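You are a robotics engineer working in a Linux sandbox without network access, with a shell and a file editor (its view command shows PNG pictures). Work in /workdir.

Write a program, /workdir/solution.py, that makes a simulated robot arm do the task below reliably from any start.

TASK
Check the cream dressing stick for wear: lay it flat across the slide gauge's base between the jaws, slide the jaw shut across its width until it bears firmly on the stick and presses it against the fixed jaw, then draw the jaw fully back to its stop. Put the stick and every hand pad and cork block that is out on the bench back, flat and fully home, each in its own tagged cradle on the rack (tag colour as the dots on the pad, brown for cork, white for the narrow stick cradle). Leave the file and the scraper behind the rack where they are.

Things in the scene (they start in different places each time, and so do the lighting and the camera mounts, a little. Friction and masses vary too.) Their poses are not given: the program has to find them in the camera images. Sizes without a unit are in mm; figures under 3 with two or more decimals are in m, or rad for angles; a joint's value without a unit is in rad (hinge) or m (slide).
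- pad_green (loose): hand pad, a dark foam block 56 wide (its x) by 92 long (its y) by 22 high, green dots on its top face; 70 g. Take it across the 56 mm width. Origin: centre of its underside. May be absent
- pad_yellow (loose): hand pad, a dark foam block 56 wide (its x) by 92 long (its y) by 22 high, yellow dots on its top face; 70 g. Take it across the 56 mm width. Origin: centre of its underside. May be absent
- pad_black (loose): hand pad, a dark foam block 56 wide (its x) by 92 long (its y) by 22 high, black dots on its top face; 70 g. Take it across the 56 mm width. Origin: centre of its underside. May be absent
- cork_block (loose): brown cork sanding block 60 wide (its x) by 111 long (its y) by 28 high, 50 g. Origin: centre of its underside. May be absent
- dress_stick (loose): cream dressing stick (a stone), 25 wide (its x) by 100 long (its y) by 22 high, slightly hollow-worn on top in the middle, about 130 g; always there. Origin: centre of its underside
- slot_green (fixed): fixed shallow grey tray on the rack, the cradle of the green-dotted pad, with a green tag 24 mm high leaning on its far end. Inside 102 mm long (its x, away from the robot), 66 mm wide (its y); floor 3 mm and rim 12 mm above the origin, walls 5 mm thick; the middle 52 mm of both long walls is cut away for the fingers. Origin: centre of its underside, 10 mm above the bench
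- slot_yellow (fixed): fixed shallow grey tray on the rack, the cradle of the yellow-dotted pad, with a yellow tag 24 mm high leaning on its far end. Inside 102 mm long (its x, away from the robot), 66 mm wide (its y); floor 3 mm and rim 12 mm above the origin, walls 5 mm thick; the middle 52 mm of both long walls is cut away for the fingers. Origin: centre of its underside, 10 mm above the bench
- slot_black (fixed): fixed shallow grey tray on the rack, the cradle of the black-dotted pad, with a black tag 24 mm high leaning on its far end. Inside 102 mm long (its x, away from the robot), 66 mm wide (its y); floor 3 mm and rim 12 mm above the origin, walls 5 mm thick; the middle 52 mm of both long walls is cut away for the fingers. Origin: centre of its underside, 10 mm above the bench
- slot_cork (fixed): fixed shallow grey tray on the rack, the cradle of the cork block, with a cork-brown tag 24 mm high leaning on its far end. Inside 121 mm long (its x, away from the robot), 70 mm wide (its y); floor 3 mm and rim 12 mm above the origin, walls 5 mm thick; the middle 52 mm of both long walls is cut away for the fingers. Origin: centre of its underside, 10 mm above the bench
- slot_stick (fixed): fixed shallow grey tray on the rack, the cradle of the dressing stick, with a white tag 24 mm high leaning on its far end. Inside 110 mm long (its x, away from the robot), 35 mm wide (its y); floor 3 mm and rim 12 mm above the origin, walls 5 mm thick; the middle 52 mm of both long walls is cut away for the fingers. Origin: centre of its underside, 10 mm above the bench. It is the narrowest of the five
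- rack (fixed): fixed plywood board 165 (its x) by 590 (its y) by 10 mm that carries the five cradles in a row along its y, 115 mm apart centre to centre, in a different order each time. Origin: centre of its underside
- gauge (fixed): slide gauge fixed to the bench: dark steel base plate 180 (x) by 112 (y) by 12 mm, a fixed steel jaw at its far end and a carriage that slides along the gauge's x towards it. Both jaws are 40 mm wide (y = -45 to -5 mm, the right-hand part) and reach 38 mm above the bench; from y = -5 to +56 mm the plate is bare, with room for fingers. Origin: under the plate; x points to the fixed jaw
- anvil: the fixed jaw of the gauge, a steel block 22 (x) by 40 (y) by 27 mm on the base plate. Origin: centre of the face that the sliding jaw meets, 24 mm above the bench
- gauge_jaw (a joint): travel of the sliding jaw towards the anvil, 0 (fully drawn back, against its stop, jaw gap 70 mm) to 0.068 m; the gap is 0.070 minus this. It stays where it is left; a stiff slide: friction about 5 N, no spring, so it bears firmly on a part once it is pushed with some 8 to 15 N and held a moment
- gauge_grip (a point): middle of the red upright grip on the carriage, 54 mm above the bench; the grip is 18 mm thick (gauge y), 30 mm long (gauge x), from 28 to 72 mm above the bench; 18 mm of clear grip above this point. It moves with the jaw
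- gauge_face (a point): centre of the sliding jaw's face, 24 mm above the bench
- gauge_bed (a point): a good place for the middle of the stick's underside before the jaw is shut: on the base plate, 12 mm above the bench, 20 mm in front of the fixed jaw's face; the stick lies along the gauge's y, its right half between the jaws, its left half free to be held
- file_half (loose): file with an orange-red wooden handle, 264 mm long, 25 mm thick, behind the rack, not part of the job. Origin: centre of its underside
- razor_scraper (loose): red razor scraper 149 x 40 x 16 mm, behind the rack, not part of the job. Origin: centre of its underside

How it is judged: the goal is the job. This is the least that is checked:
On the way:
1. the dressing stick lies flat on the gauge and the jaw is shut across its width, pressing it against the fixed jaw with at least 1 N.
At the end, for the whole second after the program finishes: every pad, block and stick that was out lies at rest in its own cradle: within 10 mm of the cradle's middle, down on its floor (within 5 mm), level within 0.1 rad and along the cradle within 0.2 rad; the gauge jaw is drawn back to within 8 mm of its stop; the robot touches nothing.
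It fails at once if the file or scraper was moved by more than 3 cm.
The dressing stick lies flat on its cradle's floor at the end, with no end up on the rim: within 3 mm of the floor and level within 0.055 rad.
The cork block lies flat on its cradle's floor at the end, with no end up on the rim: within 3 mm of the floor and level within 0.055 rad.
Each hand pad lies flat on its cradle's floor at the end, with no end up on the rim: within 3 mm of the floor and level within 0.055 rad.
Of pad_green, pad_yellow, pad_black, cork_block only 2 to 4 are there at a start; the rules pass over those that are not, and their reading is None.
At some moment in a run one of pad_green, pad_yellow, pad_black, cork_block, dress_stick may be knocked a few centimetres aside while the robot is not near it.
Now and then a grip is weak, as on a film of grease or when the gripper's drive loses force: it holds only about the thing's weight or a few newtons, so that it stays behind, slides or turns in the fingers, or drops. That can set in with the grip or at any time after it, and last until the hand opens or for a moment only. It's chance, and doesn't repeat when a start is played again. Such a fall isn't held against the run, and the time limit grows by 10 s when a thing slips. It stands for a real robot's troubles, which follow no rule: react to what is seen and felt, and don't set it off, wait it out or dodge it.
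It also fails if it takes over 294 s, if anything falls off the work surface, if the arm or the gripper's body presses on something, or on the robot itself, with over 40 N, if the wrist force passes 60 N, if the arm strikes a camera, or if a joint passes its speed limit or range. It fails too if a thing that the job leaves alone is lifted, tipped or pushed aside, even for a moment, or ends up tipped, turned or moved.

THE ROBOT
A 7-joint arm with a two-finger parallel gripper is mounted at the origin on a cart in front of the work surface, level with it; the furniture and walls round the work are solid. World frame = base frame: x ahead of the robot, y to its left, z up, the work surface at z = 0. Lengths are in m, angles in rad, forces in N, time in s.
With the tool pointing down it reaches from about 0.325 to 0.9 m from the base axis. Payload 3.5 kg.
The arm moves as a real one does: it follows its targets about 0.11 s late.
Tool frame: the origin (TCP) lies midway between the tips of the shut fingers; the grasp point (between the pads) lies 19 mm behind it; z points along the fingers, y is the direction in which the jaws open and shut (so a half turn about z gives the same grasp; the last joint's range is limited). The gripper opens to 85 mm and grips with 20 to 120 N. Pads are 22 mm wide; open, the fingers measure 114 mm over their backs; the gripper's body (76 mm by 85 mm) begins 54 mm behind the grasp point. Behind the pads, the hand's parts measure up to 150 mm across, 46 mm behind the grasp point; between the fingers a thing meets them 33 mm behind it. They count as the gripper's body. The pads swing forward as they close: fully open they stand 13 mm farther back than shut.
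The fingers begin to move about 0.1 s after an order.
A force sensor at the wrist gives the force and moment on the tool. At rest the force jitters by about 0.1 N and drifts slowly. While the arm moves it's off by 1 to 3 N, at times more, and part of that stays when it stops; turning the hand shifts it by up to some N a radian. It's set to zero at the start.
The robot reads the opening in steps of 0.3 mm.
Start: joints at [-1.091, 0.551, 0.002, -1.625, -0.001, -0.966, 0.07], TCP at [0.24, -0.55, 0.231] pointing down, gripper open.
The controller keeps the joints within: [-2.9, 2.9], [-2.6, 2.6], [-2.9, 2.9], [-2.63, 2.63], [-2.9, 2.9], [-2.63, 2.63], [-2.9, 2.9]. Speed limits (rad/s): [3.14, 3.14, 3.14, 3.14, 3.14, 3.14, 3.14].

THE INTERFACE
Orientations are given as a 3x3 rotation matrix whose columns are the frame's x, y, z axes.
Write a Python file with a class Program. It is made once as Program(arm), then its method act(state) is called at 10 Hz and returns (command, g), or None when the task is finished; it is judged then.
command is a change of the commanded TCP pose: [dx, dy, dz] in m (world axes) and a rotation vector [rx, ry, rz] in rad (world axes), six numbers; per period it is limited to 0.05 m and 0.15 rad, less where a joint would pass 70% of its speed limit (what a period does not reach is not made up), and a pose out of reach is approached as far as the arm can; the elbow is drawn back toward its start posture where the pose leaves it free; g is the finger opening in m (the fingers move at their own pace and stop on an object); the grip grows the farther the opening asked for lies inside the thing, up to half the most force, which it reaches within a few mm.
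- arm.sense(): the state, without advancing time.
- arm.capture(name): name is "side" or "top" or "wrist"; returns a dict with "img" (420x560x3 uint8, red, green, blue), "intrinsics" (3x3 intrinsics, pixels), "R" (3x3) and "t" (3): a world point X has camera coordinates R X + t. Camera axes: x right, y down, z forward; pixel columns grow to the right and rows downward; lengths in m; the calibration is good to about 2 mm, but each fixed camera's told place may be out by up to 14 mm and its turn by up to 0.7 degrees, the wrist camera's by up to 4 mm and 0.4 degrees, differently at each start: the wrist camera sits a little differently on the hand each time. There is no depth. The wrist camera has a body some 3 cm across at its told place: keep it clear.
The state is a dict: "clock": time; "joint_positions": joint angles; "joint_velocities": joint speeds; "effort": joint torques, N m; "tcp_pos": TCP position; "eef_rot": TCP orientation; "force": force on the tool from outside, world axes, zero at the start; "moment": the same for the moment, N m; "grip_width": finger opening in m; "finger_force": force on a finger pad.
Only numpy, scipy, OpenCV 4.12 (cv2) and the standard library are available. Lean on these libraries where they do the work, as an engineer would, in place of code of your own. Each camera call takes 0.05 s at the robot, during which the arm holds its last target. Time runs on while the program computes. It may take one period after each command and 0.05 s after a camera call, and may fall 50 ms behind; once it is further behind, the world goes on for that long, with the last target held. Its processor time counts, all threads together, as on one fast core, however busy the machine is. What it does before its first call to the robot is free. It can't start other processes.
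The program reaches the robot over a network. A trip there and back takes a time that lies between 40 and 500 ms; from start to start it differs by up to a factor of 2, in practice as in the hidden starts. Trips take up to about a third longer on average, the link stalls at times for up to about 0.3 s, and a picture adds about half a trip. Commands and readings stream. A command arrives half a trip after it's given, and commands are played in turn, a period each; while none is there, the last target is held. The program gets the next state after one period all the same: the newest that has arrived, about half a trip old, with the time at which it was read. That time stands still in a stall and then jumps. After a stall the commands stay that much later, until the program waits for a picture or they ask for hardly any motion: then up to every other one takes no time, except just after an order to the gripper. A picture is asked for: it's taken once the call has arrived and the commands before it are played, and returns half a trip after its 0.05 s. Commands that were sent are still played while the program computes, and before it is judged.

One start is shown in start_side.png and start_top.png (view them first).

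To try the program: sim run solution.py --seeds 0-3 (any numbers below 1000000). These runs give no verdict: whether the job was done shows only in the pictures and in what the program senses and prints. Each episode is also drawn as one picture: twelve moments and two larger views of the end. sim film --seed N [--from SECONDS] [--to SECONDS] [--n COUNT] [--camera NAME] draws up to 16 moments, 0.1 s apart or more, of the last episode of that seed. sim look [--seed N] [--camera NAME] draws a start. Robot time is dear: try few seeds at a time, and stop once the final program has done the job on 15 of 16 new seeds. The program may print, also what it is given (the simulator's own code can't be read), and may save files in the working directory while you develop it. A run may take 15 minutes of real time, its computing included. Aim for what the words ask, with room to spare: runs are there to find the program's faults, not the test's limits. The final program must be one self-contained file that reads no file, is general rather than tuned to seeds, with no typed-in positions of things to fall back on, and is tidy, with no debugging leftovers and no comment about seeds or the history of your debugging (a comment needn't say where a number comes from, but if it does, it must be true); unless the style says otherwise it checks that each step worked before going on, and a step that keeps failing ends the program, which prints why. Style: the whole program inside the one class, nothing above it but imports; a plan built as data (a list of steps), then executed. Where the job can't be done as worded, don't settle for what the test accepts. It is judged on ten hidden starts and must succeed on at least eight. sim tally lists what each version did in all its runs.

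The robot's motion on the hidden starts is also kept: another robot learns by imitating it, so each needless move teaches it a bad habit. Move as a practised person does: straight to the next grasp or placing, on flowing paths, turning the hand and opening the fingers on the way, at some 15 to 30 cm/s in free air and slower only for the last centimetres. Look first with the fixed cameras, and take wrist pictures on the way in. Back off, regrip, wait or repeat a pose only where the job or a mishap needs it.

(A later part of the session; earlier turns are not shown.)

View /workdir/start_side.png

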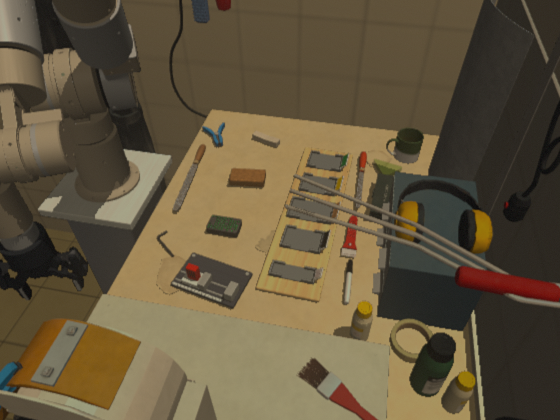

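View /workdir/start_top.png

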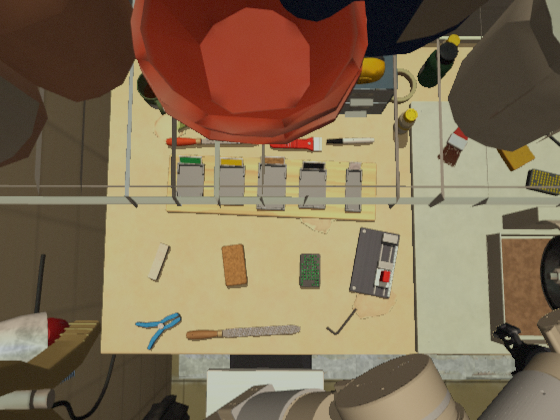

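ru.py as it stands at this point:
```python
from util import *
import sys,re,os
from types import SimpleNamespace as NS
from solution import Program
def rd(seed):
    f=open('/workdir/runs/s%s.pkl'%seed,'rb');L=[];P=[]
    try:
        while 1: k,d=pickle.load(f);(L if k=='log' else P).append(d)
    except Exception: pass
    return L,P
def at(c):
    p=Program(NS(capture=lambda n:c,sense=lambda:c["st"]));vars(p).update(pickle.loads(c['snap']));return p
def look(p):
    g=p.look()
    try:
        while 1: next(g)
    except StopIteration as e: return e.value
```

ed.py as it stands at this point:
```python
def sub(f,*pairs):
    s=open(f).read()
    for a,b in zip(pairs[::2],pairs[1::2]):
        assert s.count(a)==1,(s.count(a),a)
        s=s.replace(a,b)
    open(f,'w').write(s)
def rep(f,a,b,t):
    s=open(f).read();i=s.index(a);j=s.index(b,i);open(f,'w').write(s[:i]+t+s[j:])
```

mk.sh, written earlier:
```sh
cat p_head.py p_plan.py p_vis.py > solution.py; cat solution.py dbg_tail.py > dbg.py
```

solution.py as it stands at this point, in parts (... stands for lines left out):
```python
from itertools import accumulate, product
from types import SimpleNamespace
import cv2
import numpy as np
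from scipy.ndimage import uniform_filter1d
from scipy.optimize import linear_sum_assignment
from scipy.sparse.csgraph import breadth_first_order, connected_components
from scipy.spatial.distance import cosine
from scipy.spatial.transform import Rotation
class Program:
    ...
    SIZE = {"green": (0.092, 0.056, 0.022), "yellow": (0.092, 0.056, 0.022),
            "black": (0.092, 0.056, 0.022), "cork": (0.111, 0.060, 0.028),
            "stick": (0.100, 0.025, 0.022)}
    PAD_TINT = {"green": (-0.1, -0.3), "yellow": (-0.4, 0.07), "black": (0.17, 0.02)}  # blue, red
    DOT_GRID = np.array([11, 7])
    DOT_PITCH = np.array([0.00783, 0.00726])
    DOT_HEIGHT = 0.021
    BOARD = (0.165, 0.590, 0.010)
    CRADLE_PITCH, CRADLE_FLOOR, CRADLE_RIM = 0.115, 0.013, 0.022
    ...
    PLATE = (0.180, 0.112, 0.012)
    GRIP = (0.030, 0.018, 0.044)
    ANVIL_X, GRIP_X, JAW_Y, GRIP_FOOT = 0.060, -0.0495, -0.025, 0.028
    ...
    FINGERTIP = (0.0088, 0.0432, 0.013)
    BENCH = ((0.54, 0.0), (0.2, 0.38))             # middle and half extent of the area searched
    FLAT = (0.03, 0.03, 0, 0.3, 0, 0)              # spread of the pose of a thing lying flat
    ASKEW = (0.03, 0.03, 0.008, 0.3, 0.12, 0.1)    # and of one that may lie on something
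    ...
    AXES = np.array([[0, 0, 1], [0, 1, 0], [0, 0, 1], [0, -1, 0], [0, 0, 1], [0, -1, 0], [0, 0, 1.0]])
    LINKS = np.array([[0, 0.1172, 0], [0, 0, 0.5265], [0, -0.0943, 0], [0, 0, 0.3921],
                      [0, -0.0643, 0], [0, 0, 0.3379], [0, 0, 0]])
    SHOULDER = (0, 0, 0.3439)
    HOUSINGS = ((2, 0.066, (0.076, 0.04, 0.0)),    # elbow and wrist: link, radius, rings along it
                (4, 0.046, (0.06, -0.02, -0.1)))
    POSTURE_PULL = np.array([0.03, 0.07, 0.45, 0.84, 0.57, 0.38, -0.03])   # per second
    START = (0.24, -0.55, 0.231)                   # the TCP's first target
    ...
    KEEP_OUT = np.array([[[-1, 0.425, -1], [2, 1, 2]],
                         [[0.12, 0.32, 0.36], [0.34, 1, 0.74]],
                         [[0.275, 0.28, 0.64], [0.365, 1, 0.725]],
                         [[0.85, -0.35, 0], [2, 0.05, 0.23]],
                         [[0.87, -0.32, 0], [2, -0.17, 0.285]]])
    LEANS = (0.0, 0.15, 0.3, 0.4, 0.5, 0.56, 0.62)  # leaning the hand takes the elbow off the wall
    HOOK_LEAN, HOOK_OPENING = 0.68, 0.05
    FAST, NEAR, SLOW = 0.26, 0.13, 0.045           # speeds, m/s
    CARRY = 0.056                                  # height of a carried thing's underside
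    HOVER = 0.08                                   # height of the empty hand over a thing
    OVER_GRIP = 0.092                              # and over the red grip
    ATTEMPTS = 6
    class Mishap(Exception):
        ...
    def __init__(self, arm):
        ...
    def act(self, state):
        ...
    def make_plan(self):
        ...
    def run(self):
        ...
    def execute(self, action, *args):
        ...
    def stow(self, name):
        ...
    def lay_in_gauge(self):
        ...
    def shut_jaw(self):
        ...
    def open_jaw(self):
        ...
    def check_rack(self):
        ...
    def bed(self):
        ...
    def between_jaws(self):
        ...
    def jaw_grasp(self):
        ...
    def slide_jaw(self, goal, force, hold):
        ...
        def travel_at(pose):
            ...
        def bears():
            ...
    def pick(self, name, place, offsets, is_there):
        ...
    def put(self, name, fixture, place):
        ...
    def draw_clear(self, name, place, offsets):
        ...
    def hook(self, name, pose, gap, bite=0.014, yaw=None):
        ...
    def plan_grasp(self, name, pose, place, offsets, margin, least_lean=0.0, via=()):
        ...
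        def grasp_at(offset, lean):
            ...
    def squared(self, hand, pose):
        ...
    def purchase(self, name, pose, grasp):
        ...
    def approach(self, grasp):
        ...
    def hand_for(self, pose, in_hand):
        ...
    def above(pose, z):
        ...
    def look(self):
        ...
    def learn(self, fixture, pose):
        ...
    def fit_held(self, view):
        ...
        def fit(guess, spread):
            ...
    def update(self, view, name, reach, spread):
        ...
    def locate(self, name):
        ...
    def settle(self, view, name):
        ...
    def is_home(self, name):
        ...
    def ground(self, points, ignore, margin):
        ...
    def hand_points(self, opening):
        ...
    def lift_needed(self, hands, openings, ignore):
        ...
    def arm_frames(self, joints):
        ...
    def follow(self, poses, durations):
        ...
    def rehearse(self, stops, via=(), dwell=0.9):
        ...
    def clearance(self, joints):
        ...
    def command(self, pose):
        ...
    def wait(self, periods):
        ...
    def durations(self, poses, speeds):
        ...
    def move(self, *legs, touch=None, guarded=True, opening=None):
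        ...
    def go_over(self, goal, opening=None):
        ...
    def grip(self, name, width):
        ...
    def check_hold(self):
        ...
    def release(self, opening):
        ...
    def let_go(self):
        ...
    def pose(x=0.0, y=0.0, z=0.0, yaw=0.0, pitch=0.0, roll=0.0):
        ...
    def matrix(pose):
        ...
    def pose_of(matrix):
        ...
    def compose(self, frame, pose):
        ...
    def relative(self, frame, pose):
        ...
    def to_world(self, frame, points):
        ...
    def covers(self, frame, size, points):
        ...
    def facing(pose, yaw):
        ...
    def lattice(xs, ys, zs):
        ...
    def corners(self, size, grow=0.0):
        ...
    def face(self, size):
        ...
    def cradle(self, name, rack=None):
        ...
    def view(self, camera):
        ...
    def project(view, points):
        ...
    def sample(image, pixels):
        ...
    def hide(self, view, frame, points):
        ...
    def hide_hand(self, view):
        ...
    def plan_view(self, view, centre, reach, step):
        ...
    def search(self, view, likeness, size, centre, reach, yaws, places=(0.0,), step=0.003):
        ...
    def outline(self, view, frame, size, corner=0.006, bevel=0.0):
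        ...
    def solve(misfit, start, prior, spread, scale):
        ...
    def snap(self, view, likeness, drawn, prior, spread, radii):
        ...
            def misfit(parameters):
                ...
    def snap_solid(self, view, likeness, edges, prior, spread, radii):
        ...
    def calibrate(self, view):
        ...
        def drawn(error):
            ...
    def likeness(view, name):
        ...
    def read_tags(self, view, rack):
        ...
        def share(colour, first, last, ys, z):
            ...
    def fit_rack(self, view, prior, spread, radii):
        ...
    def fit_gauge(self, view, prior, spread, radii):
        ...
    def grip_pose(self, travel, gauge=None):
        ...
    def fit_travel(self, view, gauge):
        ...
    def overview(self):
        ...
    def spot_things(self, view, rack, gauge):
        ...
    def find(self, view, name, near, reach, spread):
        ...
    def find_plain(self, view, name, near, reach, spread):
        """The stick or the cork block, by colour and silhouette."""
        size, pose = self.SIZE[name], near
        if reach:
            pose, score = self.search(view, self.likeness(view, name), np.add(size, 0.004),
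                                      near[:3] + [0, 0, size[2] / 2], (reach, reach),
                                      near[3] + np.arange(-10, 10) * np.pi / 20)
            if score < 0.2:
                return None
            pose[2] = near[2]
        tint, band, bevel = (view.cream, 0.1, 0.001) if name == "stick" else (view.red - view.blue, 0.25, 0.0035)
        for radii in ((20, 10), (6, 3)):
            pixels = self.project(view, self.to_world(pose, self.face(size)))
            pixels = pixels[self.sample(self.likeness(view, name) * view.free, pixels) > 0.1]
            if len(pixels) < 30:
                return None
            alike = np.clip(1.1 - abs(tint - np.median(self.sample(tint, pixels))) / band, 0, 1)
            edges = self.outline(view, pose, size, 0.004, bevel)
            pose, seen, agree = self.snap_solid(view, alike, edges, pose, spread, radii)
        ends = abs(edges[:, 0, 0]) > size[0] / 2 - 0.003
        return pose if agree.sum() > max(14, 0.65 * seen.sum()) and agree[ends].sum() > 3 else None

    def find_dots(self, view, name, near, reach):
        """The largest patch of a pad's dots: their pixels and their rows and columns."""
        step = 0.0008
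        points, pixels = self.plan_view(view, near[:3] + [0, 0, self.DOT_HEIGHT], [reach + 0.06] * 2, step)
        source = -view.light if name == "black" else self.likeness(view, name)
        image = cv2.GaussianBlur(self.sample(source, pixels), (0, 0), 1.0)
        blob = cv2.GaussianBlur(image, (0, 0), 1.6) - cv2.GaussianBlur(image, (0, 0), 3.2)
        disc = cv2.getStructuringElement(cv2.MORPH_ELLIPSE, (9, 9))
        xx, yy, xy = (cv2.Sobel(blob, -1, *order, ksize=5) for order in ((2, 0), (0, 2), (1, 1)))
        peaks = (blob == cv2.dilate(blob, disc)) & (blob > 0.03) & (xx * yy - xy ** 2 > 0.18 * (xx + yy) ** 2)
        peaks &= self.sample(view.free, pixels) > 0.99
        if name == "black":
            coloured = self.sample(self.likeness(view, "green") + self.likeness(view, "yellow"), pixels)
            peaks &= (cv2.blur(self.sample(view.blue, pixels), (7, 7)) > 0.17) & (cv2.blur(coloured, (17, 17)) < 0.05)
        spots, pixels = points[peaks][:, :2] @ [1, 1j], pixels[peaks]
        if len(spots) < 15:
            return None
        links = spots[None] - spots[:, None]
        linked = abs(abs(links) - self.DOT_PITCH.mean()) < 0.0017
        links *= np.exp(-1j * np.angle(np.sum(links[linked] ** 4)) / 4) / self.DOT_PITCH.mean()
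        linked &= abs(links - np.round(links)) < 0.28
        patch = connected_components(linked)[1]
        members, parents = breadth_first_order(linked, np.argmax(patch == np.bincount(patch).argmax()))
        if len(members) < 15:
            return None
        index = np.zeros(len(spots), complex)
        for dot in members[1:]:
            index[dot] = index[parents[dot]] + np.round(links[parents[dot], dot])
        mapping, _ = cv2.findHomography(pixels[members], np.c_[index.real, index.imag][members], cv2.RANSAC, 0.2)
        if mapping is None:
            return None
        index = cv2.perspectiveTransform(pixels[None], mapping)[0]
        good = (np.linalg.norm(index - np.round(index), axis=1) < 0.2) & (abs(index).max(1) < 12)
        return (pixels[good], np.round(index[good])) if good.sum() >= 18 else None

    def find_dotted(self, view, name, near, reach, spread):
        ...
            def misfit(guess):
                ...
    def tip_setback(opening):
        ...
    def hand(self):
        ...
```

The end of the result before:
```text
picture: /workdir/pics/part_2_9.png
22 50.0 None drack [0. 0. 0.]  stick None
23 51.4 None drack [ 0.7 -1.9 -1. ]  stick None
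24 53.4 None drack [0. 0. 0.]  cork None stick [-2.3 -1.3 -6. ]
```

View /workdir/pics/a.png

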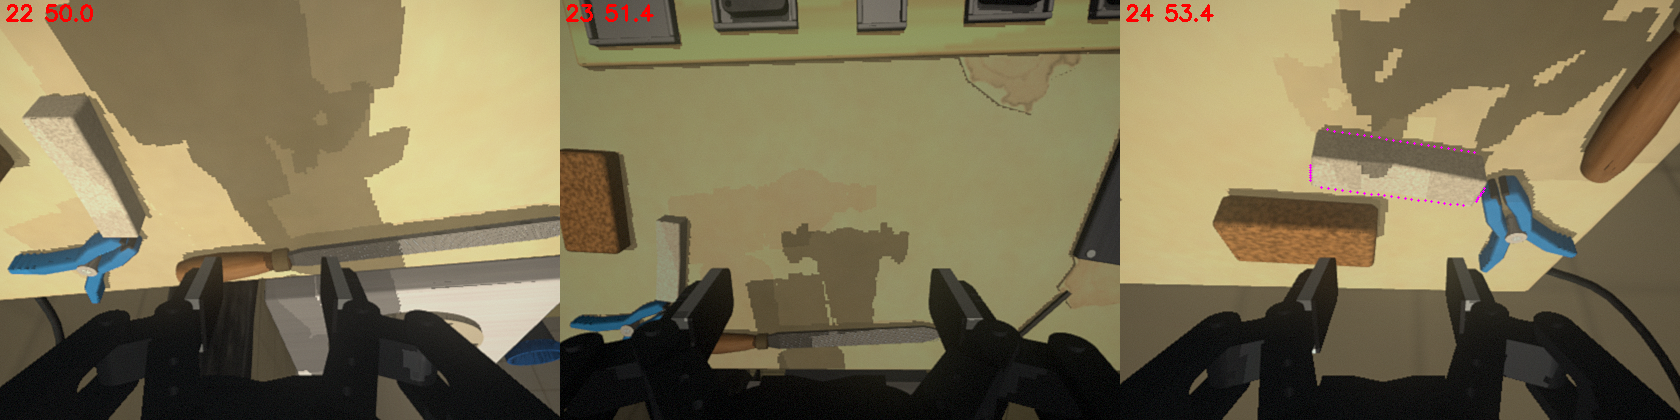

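```bash
cd /workdir && export OMP_NUM_THREADS=1; cp runs/s9.pkl runs/s9a.pkl; cp runs/s12.pkl runs/s12a.pkl; cp runs/s8.pkl runs/s8a.pkl; cat > t10.py <<'E'
from ru import *
np.set_printoptions(precision=4,suppress=True)
L,P=rd('9a');c=P[24];p=at(c);v=look(p);print(p.things,p.measured);n='cork';size=p.SIZE[n];near=p.things[n]
print(p.search(v,p.likeness(v,n),np.add(size,.004),near[:3]+[0,0,.014],(.04,.04),near[3]+np.arange(-10,10)*np.pi/20))
im=c['img'].copy()
for u in p.project(v,p.to_world(near,p.corners(size))): cv2.circle(im,tuple(np.int32(u+.5)),2,(255,0,255),-1)
g=lambda a:np.uint8(np.clip(a,0,1)*255)[...,None].repeat(3,2)
ims=[im,g(p.likeness(v,n)),g(v.free)]
print(v.blue[215:250:8,130:230:20],v.red[215:250:8,130:230:20])
c=P[3];p=at(c);v=look(p);ims+=[c['img'],g(v.blue*2),g(-v.light/2)]
x=p.project(v,p.to_world(p.things['black'],p.face(p.SIZE['black'])));print(np.percentile(p.sample(v.blue,x),[5,50,95]))
L,P=rd('12a');ims+=[P[i]['img'] for i in (4,5,6)]
save('a',grid(ims,3))
E
python3 t10.py
```

View /workdir/pics/a.png

```text
{'cork': array([ 0.4345,  0.3086,  0.    , -0.0544,  0.    ,  0.    ]), 'black': array([ 0.6564,  0.1042,  0.0118,  0.0369, -0.0111, -0.0052]), 'yellow': array([ 0.6678, -0.2387,  0.0126,  0.0305, -0.002 , -0.0038]), 'green': array([ 0.6667, -0.1243,  0.0125, -0.0196,  0.0024, -0.004 ]), 'stick': array([ 0.3643,  0.2205,  0.    , -0.1614,  0.    ,  0.    ])} {'green', 'black', 'rack', 'gauge', 'stick', 'yellow', 'cork'}
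(array([ 0.4365,  0.3136,  0.    , -0.0544,  0.    ,  0.    ]), 0.8083705306053162)
[[-0.1007 -0.1053 -0.1028 -0.0901 -0.078 ]
 [-0.1514 -0.1449 -0.1219 -0.116  -0.097 ]
 [-0.1897 -0.2111 -0.206  -0.1929 -0.1815]
 [-0.1927 -0.1939 -0.2031 -0.2018 -0.1874]
 [-0.1959 -0.1962 -0.1989 -0.2036 -0.2069]] [[0.1655 0.1878 0.184  0.1722 0.1639]
 [0.203  0.2258 0.1877 0.1804 0.1994]
 [0.2506 0.2554 0.259  0.2567 0.2495]
 [0.2449 0.2542 0.264  0.2616 0.2573]
 [0.2511 0.254  0.2555 0.2608 0.2609]]
[0.1233 0.1798 0.2142]
```

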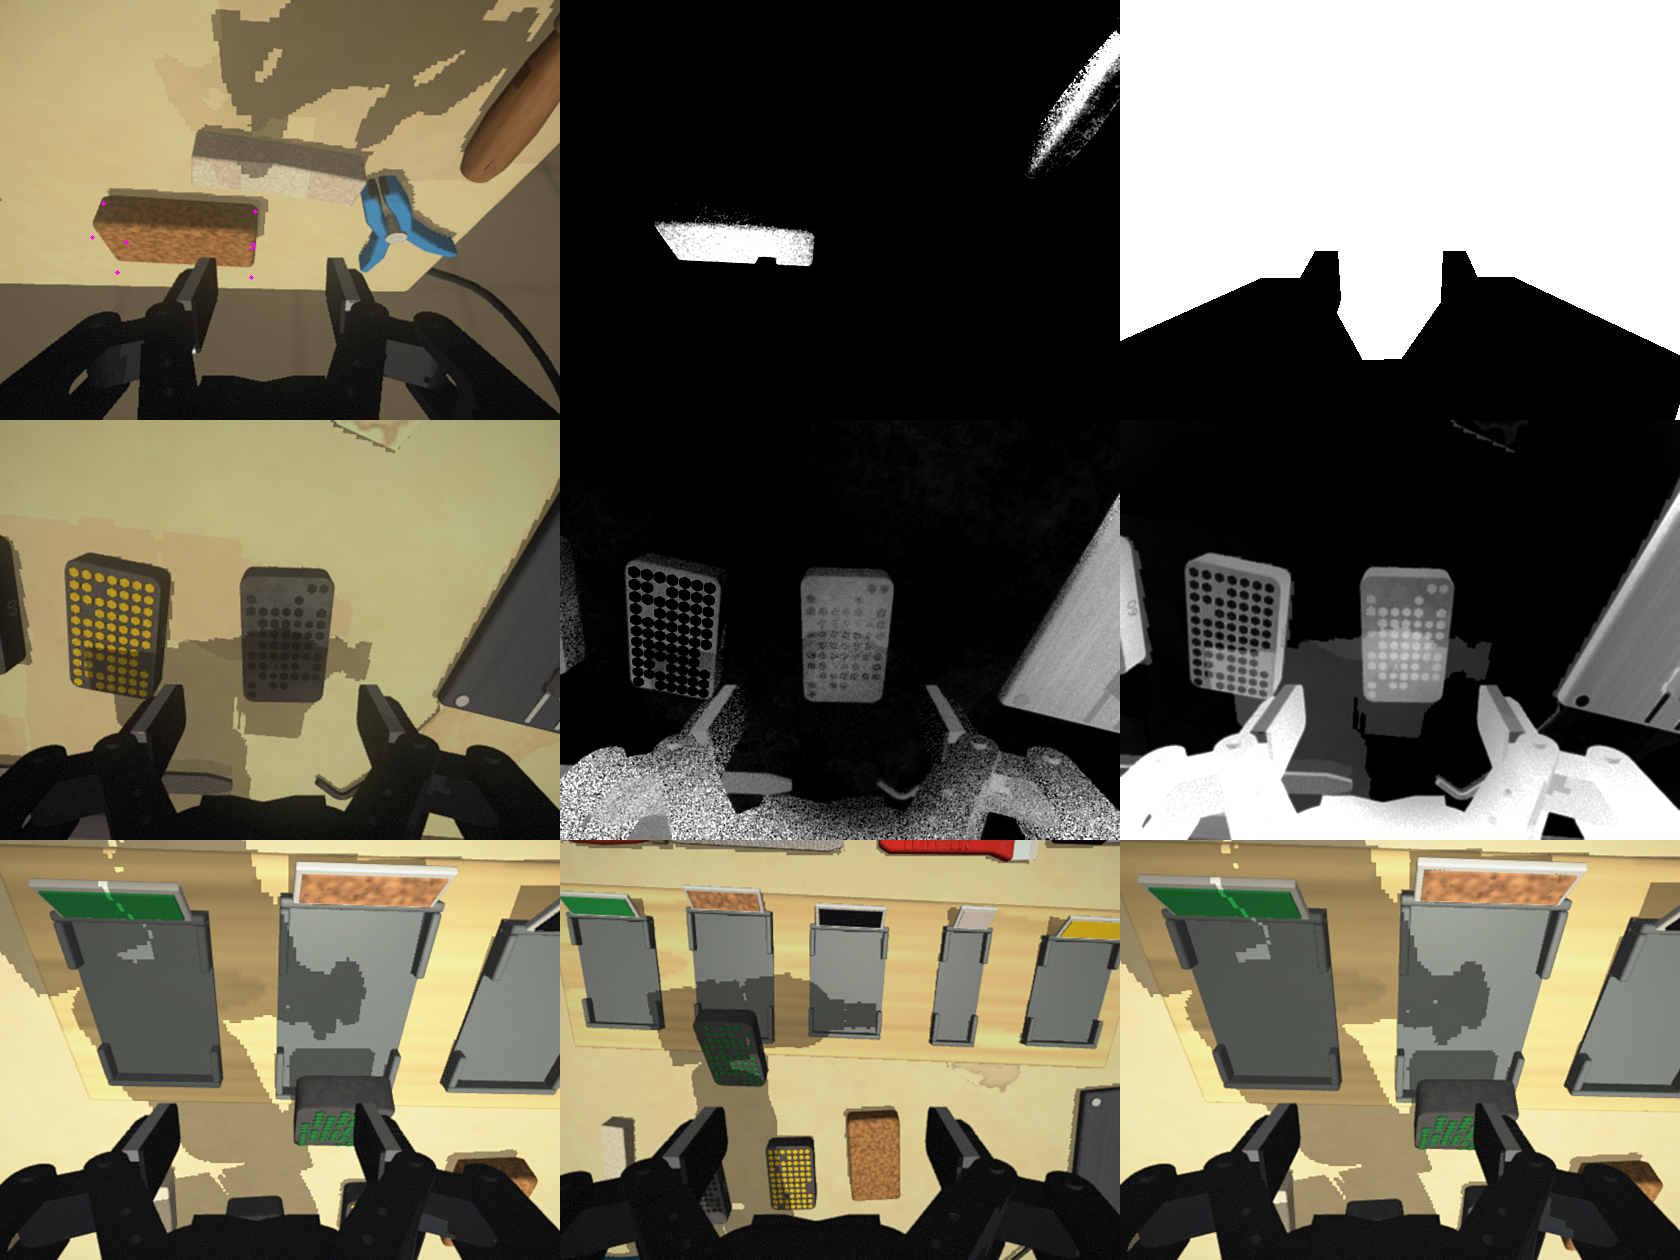

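```bash
cd /workdir && export OMP_NUM_THREADS=1; cat > t11.py <<'E'
from ru import *
np.set_printoptions(precision=3,suppress=True)
for s in range(13):
    L,P=rd(s);o=[]
    for c in [c for c in P if c['name']=='wrist'][:4]:
        im=cv2.blur(c['img'].astype('f'),(7,7));o.append(np.percentile(im.reshape(-1,3),3,0).round(1))
    b=np.median(P[3]['img'][:250].reshape(-1,3),0)
    print(s,*o,b,np.log(b[2]/b[1]).round(2))
E
python3 t11.py
```

```text
0 [12.4 13.1 14. ] [15.2 16.1 17.1] [22.6 23.7 24.8] [17.7 18.7 19.7] [189. 168. 122.] -0.32
1 [14.3 14.3 14.8] [12.1 12.1 12.6] [21.8 22.  22.6] [17.9 18.  18.6] [181. 154. 104.] -0.39
2 [ 9.1  9.9 10.4] [10.9 12.  12.6] [15.6 17.  17.7] [10.9 12.  12.6] [182. 159. 111.] -0.36
3 [14.5 15.1 15.4] [21.  22.  22.2] [23.1 24.3 24.6] [23.1 24.  24.3] [116. 103.  78.] -0.28
4 [11.5 11.9 12.3] [11.1 11.4 11.6] [18.7 19.4 19.3] [18.1 19.  19.4] [176. 169. 117.] -0.37
5 [10.7 11.  11.7] [ 9.9 10.7 11. ] [13.3 14.4 14.8] [13.1 14.1 14.5] [192. 201. 137.] -0.38
6 [ 9.4  9.7 10.4] [7.8 8.1 8.7] [14.1 14.8 15.7] [10.7 11.2 11.9] [163. 156. 112.] -0.33
7 [8.4 8.4 9.2] [10.3 10.4 11.4] [15.2 15.5 16.6] [15.2 15.2 16.6] [129. 113.  80.] -0.35
8 [12.3 12.7 13.1] [12.1 12.7 12.9] [16.5 17.1 17.5] [15.6 16.4 16.6] [196. 183. 125.] -0.38
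9 [11.3 12.1 12. ] [10.3 11.1 10.8] [11.2 12.  11.3] [10.5 11.3 10.9] [180. 168. 118.] -0.35
10 [12.9 13.7 13.8] [12.5 13.2 13.2] [15.8 16.6 16.5] [15.7 16.6 16.7] [177. 152. 102.] -0.4
11 [12.4 12.4 13.8] [13.7 13.8 15.1] [21.7 21.9 23.7] [181. 157. 113.] -0.33
12 [12.2 13.1 13.8] [10.6 11.6 12.1] [15.7 16.9 17.6] [11.6 12.  13.1] [130. 117.  85.] -0.32
```

```bash
cd /workdir && export OMP_NUM_THREADS=1; cp solution.py old.py; cat > e1.py <<'E'
from ed import *
sub('p_vis.py','(7, 7)) > 0.17)','(7, 7)) > 0.09)',
'''            alike = np.clip(1.1 - abs(tint - np.median(self.sample(tint, pixels))) / band, 0, 1)
''','''            level = np.median(self.sample(tint, pixels))
            alike = np.clip(1.1 - abs(tint - level) / 0.1 if name == "stick" else 1.7 * tint / level - 0.35, 0, 1)
''','''tint, band, bevel = (view.cream, 0.1, 0.001) if name == "stick" else (view.red - view.blue, 0.25, 0.0035)''',
'''tint, bevel = (view.cream, 0.001) if name == "stick" else (view.red - view.blue, 0.0035)''')
E
python3 e1.py; sh mk.sh; cat > t12.py <<'E'
from ru import *
import old
np.set_printoptions(precision=1,suppress=True)
for s in [0,1,2,3,4,5,6,7,8,'9a',10,11,'12a']:
    L,P=rd(s)
    W={}
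    for st,t,g,h in L:
        if h and st['finger_force']>40: W.setdefault(h,[]).append(st['grip_width']*1e3)
    print(s,{k:np.percentile(v,[0,50,100]) for k,v in W.items()},'empty ff',np.percentile([l[0]['finger_force'] for l in L[:25]],[0,100])*1e3)
    for i,c in enumerate(P[3:]):
        p=at(c);ih=p.in_hand;v=look(p)
        if p.held=='cork': print('   held',p.relative(ih,p.in_hand)*1e3)
        for n in ('cork','black'):
            if n not in p.things: continue
            x=p.things[n]*[1,1,1,1,0,0]
            if np.linalg.norm(x[:2]-p.target[:2])>.15 and p.target[2]<.2: continue
            r=0 if p.held==n else .04
            a=p.find(v,n,x,r,p.FLAT);o=old.Program(None);vars(o).update(vars(p));b=o.find(v,n,x,r,p.FLAT)
            f=lambda y:None if y is None else (y-x)[[0,1,3]]*1e3
            if n=='cork' or (a is None)!=(b is None) or a is not None and abs(a-b).max()>.003: print('  ',i+3,n,p.held,(x-p.target)[:3]*100,'new',f(a),'old',f(b))
E
python3 t12.py
```

```text
0 {'black': array([55.2, 55.2, 55.2]), 'yellow': array([54.7, 54.7, 54.7]), 'cork': array([59.2, 59.2, 59.2]), 'stick': array([21.1, 21.2, 23.3]), 'grip': array([28.6, 28.6, 28.6])} empty ff [0. 0.]
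   6 cork None [-2.1 10.2 -8. ] new [-19.3  -3.4  20.5] old [-19.5  -3.4  20.9]
   9 cork None [ 0.1 -1.1 -8. ] new [ 1.1 -0.2 -3.9] old [ 1.  -0.2 -2.9]
   10 cork None [-2.2  0.3 -8. ] new [1.9 4.7 9.1] old [1.8 4.8 9.3]
   held [0.7 0.5 0.  0.  0.  0. ]
   11 cork cork [ 0.2 -0.  -0.7] new [ 0.3  0.1 -9.5] old [ 0.2  0.  -9.6]
   12 cork None [ 0.4  0.  -6.6] new [ 1.5 -0.5  3.8] old [ 1.5 -0.5  2.8]
   18 cork stick [ 1.5 11.5 -4.6] new [  1.    0.2 -12.7] old [  0.9   0.2 -11.2]
   19 cork None [ 1.5 11.4 -6.6] new [ 0.9  0.8 -5.4] old [ 0.9  0.6 -4.6]
   20 cork None [  2.4  22.9 -22.7] new [2.6 1.7 0.9] old [ 2.7  1.5 -2.2]
1 {'green': array([55., 55., 55.]), 'black': array([55., 55., 55.]), 'stick': array([23.3, 23.3, 23.6]), 'grip': array([28.6, 28.6, 28.6])} empty ff [0. 0.]
2 {'cork': array([59.2, 59.2, 59.2]), 'black': array([55.2, 55.2, 55.2]), 'stick': array([23.6, 23.6, 23.6]), 'grip': array([28.6, 28.6, 28.6]), 'yellow': array([55. , 57.5, 57.5]), 'green': array([55.5, 55.5, 55.7])} empty ff [0. 0.]
   3 cork None [-2.4 -0.8 -8. ] new [-0.7  2.5 -0.1] old [-0.7  2.5 -0.3]
   held [0.8 0.4 0.  0.  0.  0. ]
   4 cork cork [ 0.   0.1 -0.4] new [ 0.2  0.1 -9.5] old [ 0.   0.  -7.6]
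   5 cork None [ 0.2  0.  -6.6] new [ 1.3 -0.4 -1.7] old [ 1.2 -0.4 -1.6]
   24 cork green [ 0.9 11.4 -4.9] new [ 0.9 -0.8 -7.7] old [ 0.9 -0.8 -7.7]
   25 cork None [ 0.9 11.4 -6.6] new [ 0.9 -1.  -6.7] old [ 0.9 -1.  -4.7]
   26 cork None [  2.2  22.9 -22.6] new [ 1.6 -1.  -7.5] old [  1.4  -1.2 -10. ]
3 {'green': array([55., 55., 55.]), 'stick': array([23.3, 23.3, 23.6]), 'grip': array([28.6, 28.6, 28.6]), 'cork': array([59.2, 63. , 63. ]), 'yellow': array([55.5, 55.5, 55.7])} empty ff [0. 0.]
   12 cork None [-2.3  0.3 -8. ] new [ 0.3 -1.  -0. ] old [ 0.1 -1.   0.6]
   held [0. 0. 0. 0. 0. 0.]
   13 cork cork [ 0.2 -0.1 -0.8] new None old None
   14 cork None [ 0.4  0.  -5.8] new [ -0.4  -1.6 167.8] old [ -0.6  -1.6 167.6]
   15 cork None [-0.  -0.  -5.8] new [-0.5  0.3  1.1] old [-0.6  0.2  1.6]
   held [0.7 0.  0.  0.  0.  0. ]
   16 cork cork [0.1 0.  0.3] new [-0.   0.  -8.8] old [-0.1 -0.  -5.1]
   17 cork None [ 0.  -0.  -6.5] new [ 0.4  0.1 -3.5] old [ 0.2  0.  -2.6]
   20 cork yellow [ 0.3 11.5 -4.7] new [  1.5  -0.7 -19. ] old [  1.6  -0.6 -19.4]
   21 cork None [ 0.4 11.4 -6.5] new [  1.5  -0.6 -16.2] old [  1.5  -0.5 -15.8]
   22 cork None [  1.  -11.5 -22.5] new [-1.1  0.5 -5.1] old [-0.9  0.4 -1.2]
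4 {'stick': array([23.1, 23.1, 23.6]), 'grip': array([28.6, 28.6, 28.6]), 'cork': array([59.5, 59.5, 59.5]), 'green': array([55., 55., 55.]), 'yellow': array([53. , 53. , 55.5]), 'black': array([55.2, 55.7, 55.7])} empty ff [0. 0.]
   3 cork None [-3.   9.1 -8. ] new [1.1 2.6 0.7] old [0.8 2.5 3.7]
   9 cork None [-0.  0. -8.] new [-0.1 -0.2  4.8] old [-0.3 -0.2  4.8]
   held [1.  0.1 0.  0.  0.  0. ]
   10 cork cork [-0.2  0.   0.1] new [ 0.  0. -3.] old [ -0.6   1.4 -37.5]
   11 cork None [-0.1  0.1 -6.6] new [ 0.9 -1.3  6.7] old [ 0.7 -1.3  6.7]
   16 cork yellow [ 1.1 11.3 -5. ] new [  0.2   0.2 -16.9] old [  0.3   0.2 -15.1]
   17 cork None [ 1.1 11.4 -6.7] new [  0.3   0.1 -15.4] old [  0.3   0.  -12.3]
   20 cork black [ -0.1 -11.6  -4.9] new [-1.2 -0.9  7.7] old [-1.3 -1.   7.7]
   21 cork None [ -0.  -11.7  -6.7] new [-1.1 -1.   6.3] old [-1.3 -1.1  4.2]
   22 cork None [ -1.1 -11.6  -6.7] new [19.5 -1.9 -1. ] old [19.3 -1.8 -1.3]
   23 cork black [ -0.6 -11.6  -4.4] new [-0.4 -1.1  7.1] old None
   24 cork None [ -0.5 -11.6  -6.7] new [-0.5 -0.9  0.4] old [-1.2 -0.8 -1.1]
   25 cork None [  1.1  -0.2 -22.7] new [-0.2 -0.3 -1.6] old [-0.1 -0.3  4.3]
5 {'stick': array([22.3, 22.3, 23.6]), 'grip': array([28.6, 28.6, 28.6]), 'black': array([55.2, 55.2, 55.2]), 'green': array([54.7, 54.7, 54.7])} empty ff [0. 0.]
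6 {'green': array([55., 55., 55.]), 'stick': array([23.6, 23.6, 23.6]), 'grip': array([28.6, 28.6, 28.6]), 'yellow': array([54.7, 54.7, 54.7])} empty ff [0. 0.]
7 {'black': array([55., 55., 55.]), 'yellow': array([54.7, 54.7, 54.7]), 'stick': array([23.6, 23.6, 23.6]), 'grip': array([28.6, 28.6, 28.6])} empty ff [0. 0.]
8 {'yellow': array([55., 55., 55.]), 'stick': array([23.6, 23.6, 23.6]), 'grip': array([28.6, 28.6, 28.6]), 'black': array([55., 55., 55.]), 'green': array([55., 55., 55.])} empty ff [0. 0.]
9a {'black': array([55. , 55.7, 55.7]), 'yellow': array([55., 55., 55.]), 'green': array([54.5, 54.5, 55. ])} empty ff [0. 0.]
   3 black None [-0.8 -1.  -8. ] new [  1.3   2.1 -31.6] old None
   4 cork None [ -2.7  41.8 -22. ] new None old None
   4 black None [ -5.1   0.2 -22. ] new [ -1.    0.3 -28. ] old None
   5 black None [-0.6 -0.1 -8. ] new [ -1.7   1.1 -34.6] old None
   6 cork None [ -2.7  41.7 -22. ] new None old None
   6 black None [ -5.1   0.1 -22. ] new [ -1.    0.5 -32.8] old None
   7 black None [-0.6 -0.1 -8. ] new [ -1.7   1.  -31.4] old None
   8 cork None [ -2.7  41.7 -22. ] new None old None
   8 black None [ -5.1   0.1 -22. ] new [ -1.1   0.6 -36. ] old None
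   9 black None [-0.6 -0.1 -8. ] new [ -1.8   1.2 -29.4] old None
   10 cork None [ -2.7  41.7 -22. ] new None old None
   10 black None [ -5.1   0.1 -22. ] new [ -1.1   0.4 -28. ] old None
   21 cork None [ 3.1 11.3 -8. ] new [ -0.    0.9 -84.1] old None
   23 cork None [ -2.8  26.  -22. ] new [  2.5   4.8 -70.9] old [  2.9  18.6 -63.9]
   24 cork None [ 7.   9.3 -8. ] new [ -2.9 -14.9 -10.6] old None
10 {'stick': array([23.6, 23.6, 23.6]), 'grip': array([28.6, 28.6, 28.6]), 'black': array([54.7, 55.2, 55.2]), 'yellow': array([54.7, 55. , 55. ]), 'green': array([55., 55., 55.]), 'cork': array([59.2, 59.5, 59.5])} empty ff [0. 0.]
   19 cork None [ 1.4 10.7 -8. ] new [-8.   0.3 12.7] old None
   20 cork None [-0.7 14.9 -8. ] new [-8.3  1.2  7.5] old [-8.3  1.3 10.4]
   23 cork None [ 0.  -0.7 -8. ] new [-0.3 -0.5  3.5] old [-0.4 -0.5  1.4]
   24 cork None [-2.4  0.4 -8. ] new [0.6 4.9 2.5] old [0.5 5.  3.1]
   25 cork None [-2.1  0.1 -6.7] new None old [-23.1  -3.  -10.9]
   26 cork None [ -0.   18.5 -20.7] new [-22.    1.4 -62.8] old [-21.9   1.4 -62.7]
   27 cork None [-2.6  0.2 -6.2] new [ 1.7 -1.2 -6.6] old [ 1.6 -1.2 -4.7]
   held [ 0.4  1.3 -0.   0.   0.   0. ]
   28 cork cork [ 0.3  0.2 -0.4] new [  0.1  -0.  -22.9] old [ -0.    0.  -23.3]
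   29 cork None [ 0.3  0.1 -6.3] new [ 1.8 -2.5 32.7] old [ 1.6 -2.5 33.5]
   30 cork None [  2.   22.9 -22.7] new [ 1.2 -0.9 28.2] old [ 1.2 -1.  26.7]
11 {'green': array([55., 55., 55.])} empty ff [0. 0.]
12a {'green': array([55., 55., 55.])} empty ff [0. 0.]
   3 cork None [ 1.3  9.3 -8. ] new [-0.5  5.2 40. ] old [-0.6  5.2 41.7]
   5 cork None [-16.5  -4.7 -22. ] new [-3.2  2.   5.3] old [-3.8  1.7 11. ]
   7 cork None [-16.5  -4.7 -22. ] new [-3.2  2.   3.9] old [-3.7  1.9  6.8]
   9 cork None [-16.5  -4.7 -22. ] new [-3.2  2.   4.5] old [-3.5  1.9  8.7]
   11 cork None [-16.5  -4.7 -22. ] new [-3.3  2.   4.4] old [-3.8  1.8  9.7]
   13 cork None [-16.5  -4.7 -22. ] new [-3.2  2.   5.6] old [-3.5  1.8 10.8]
```

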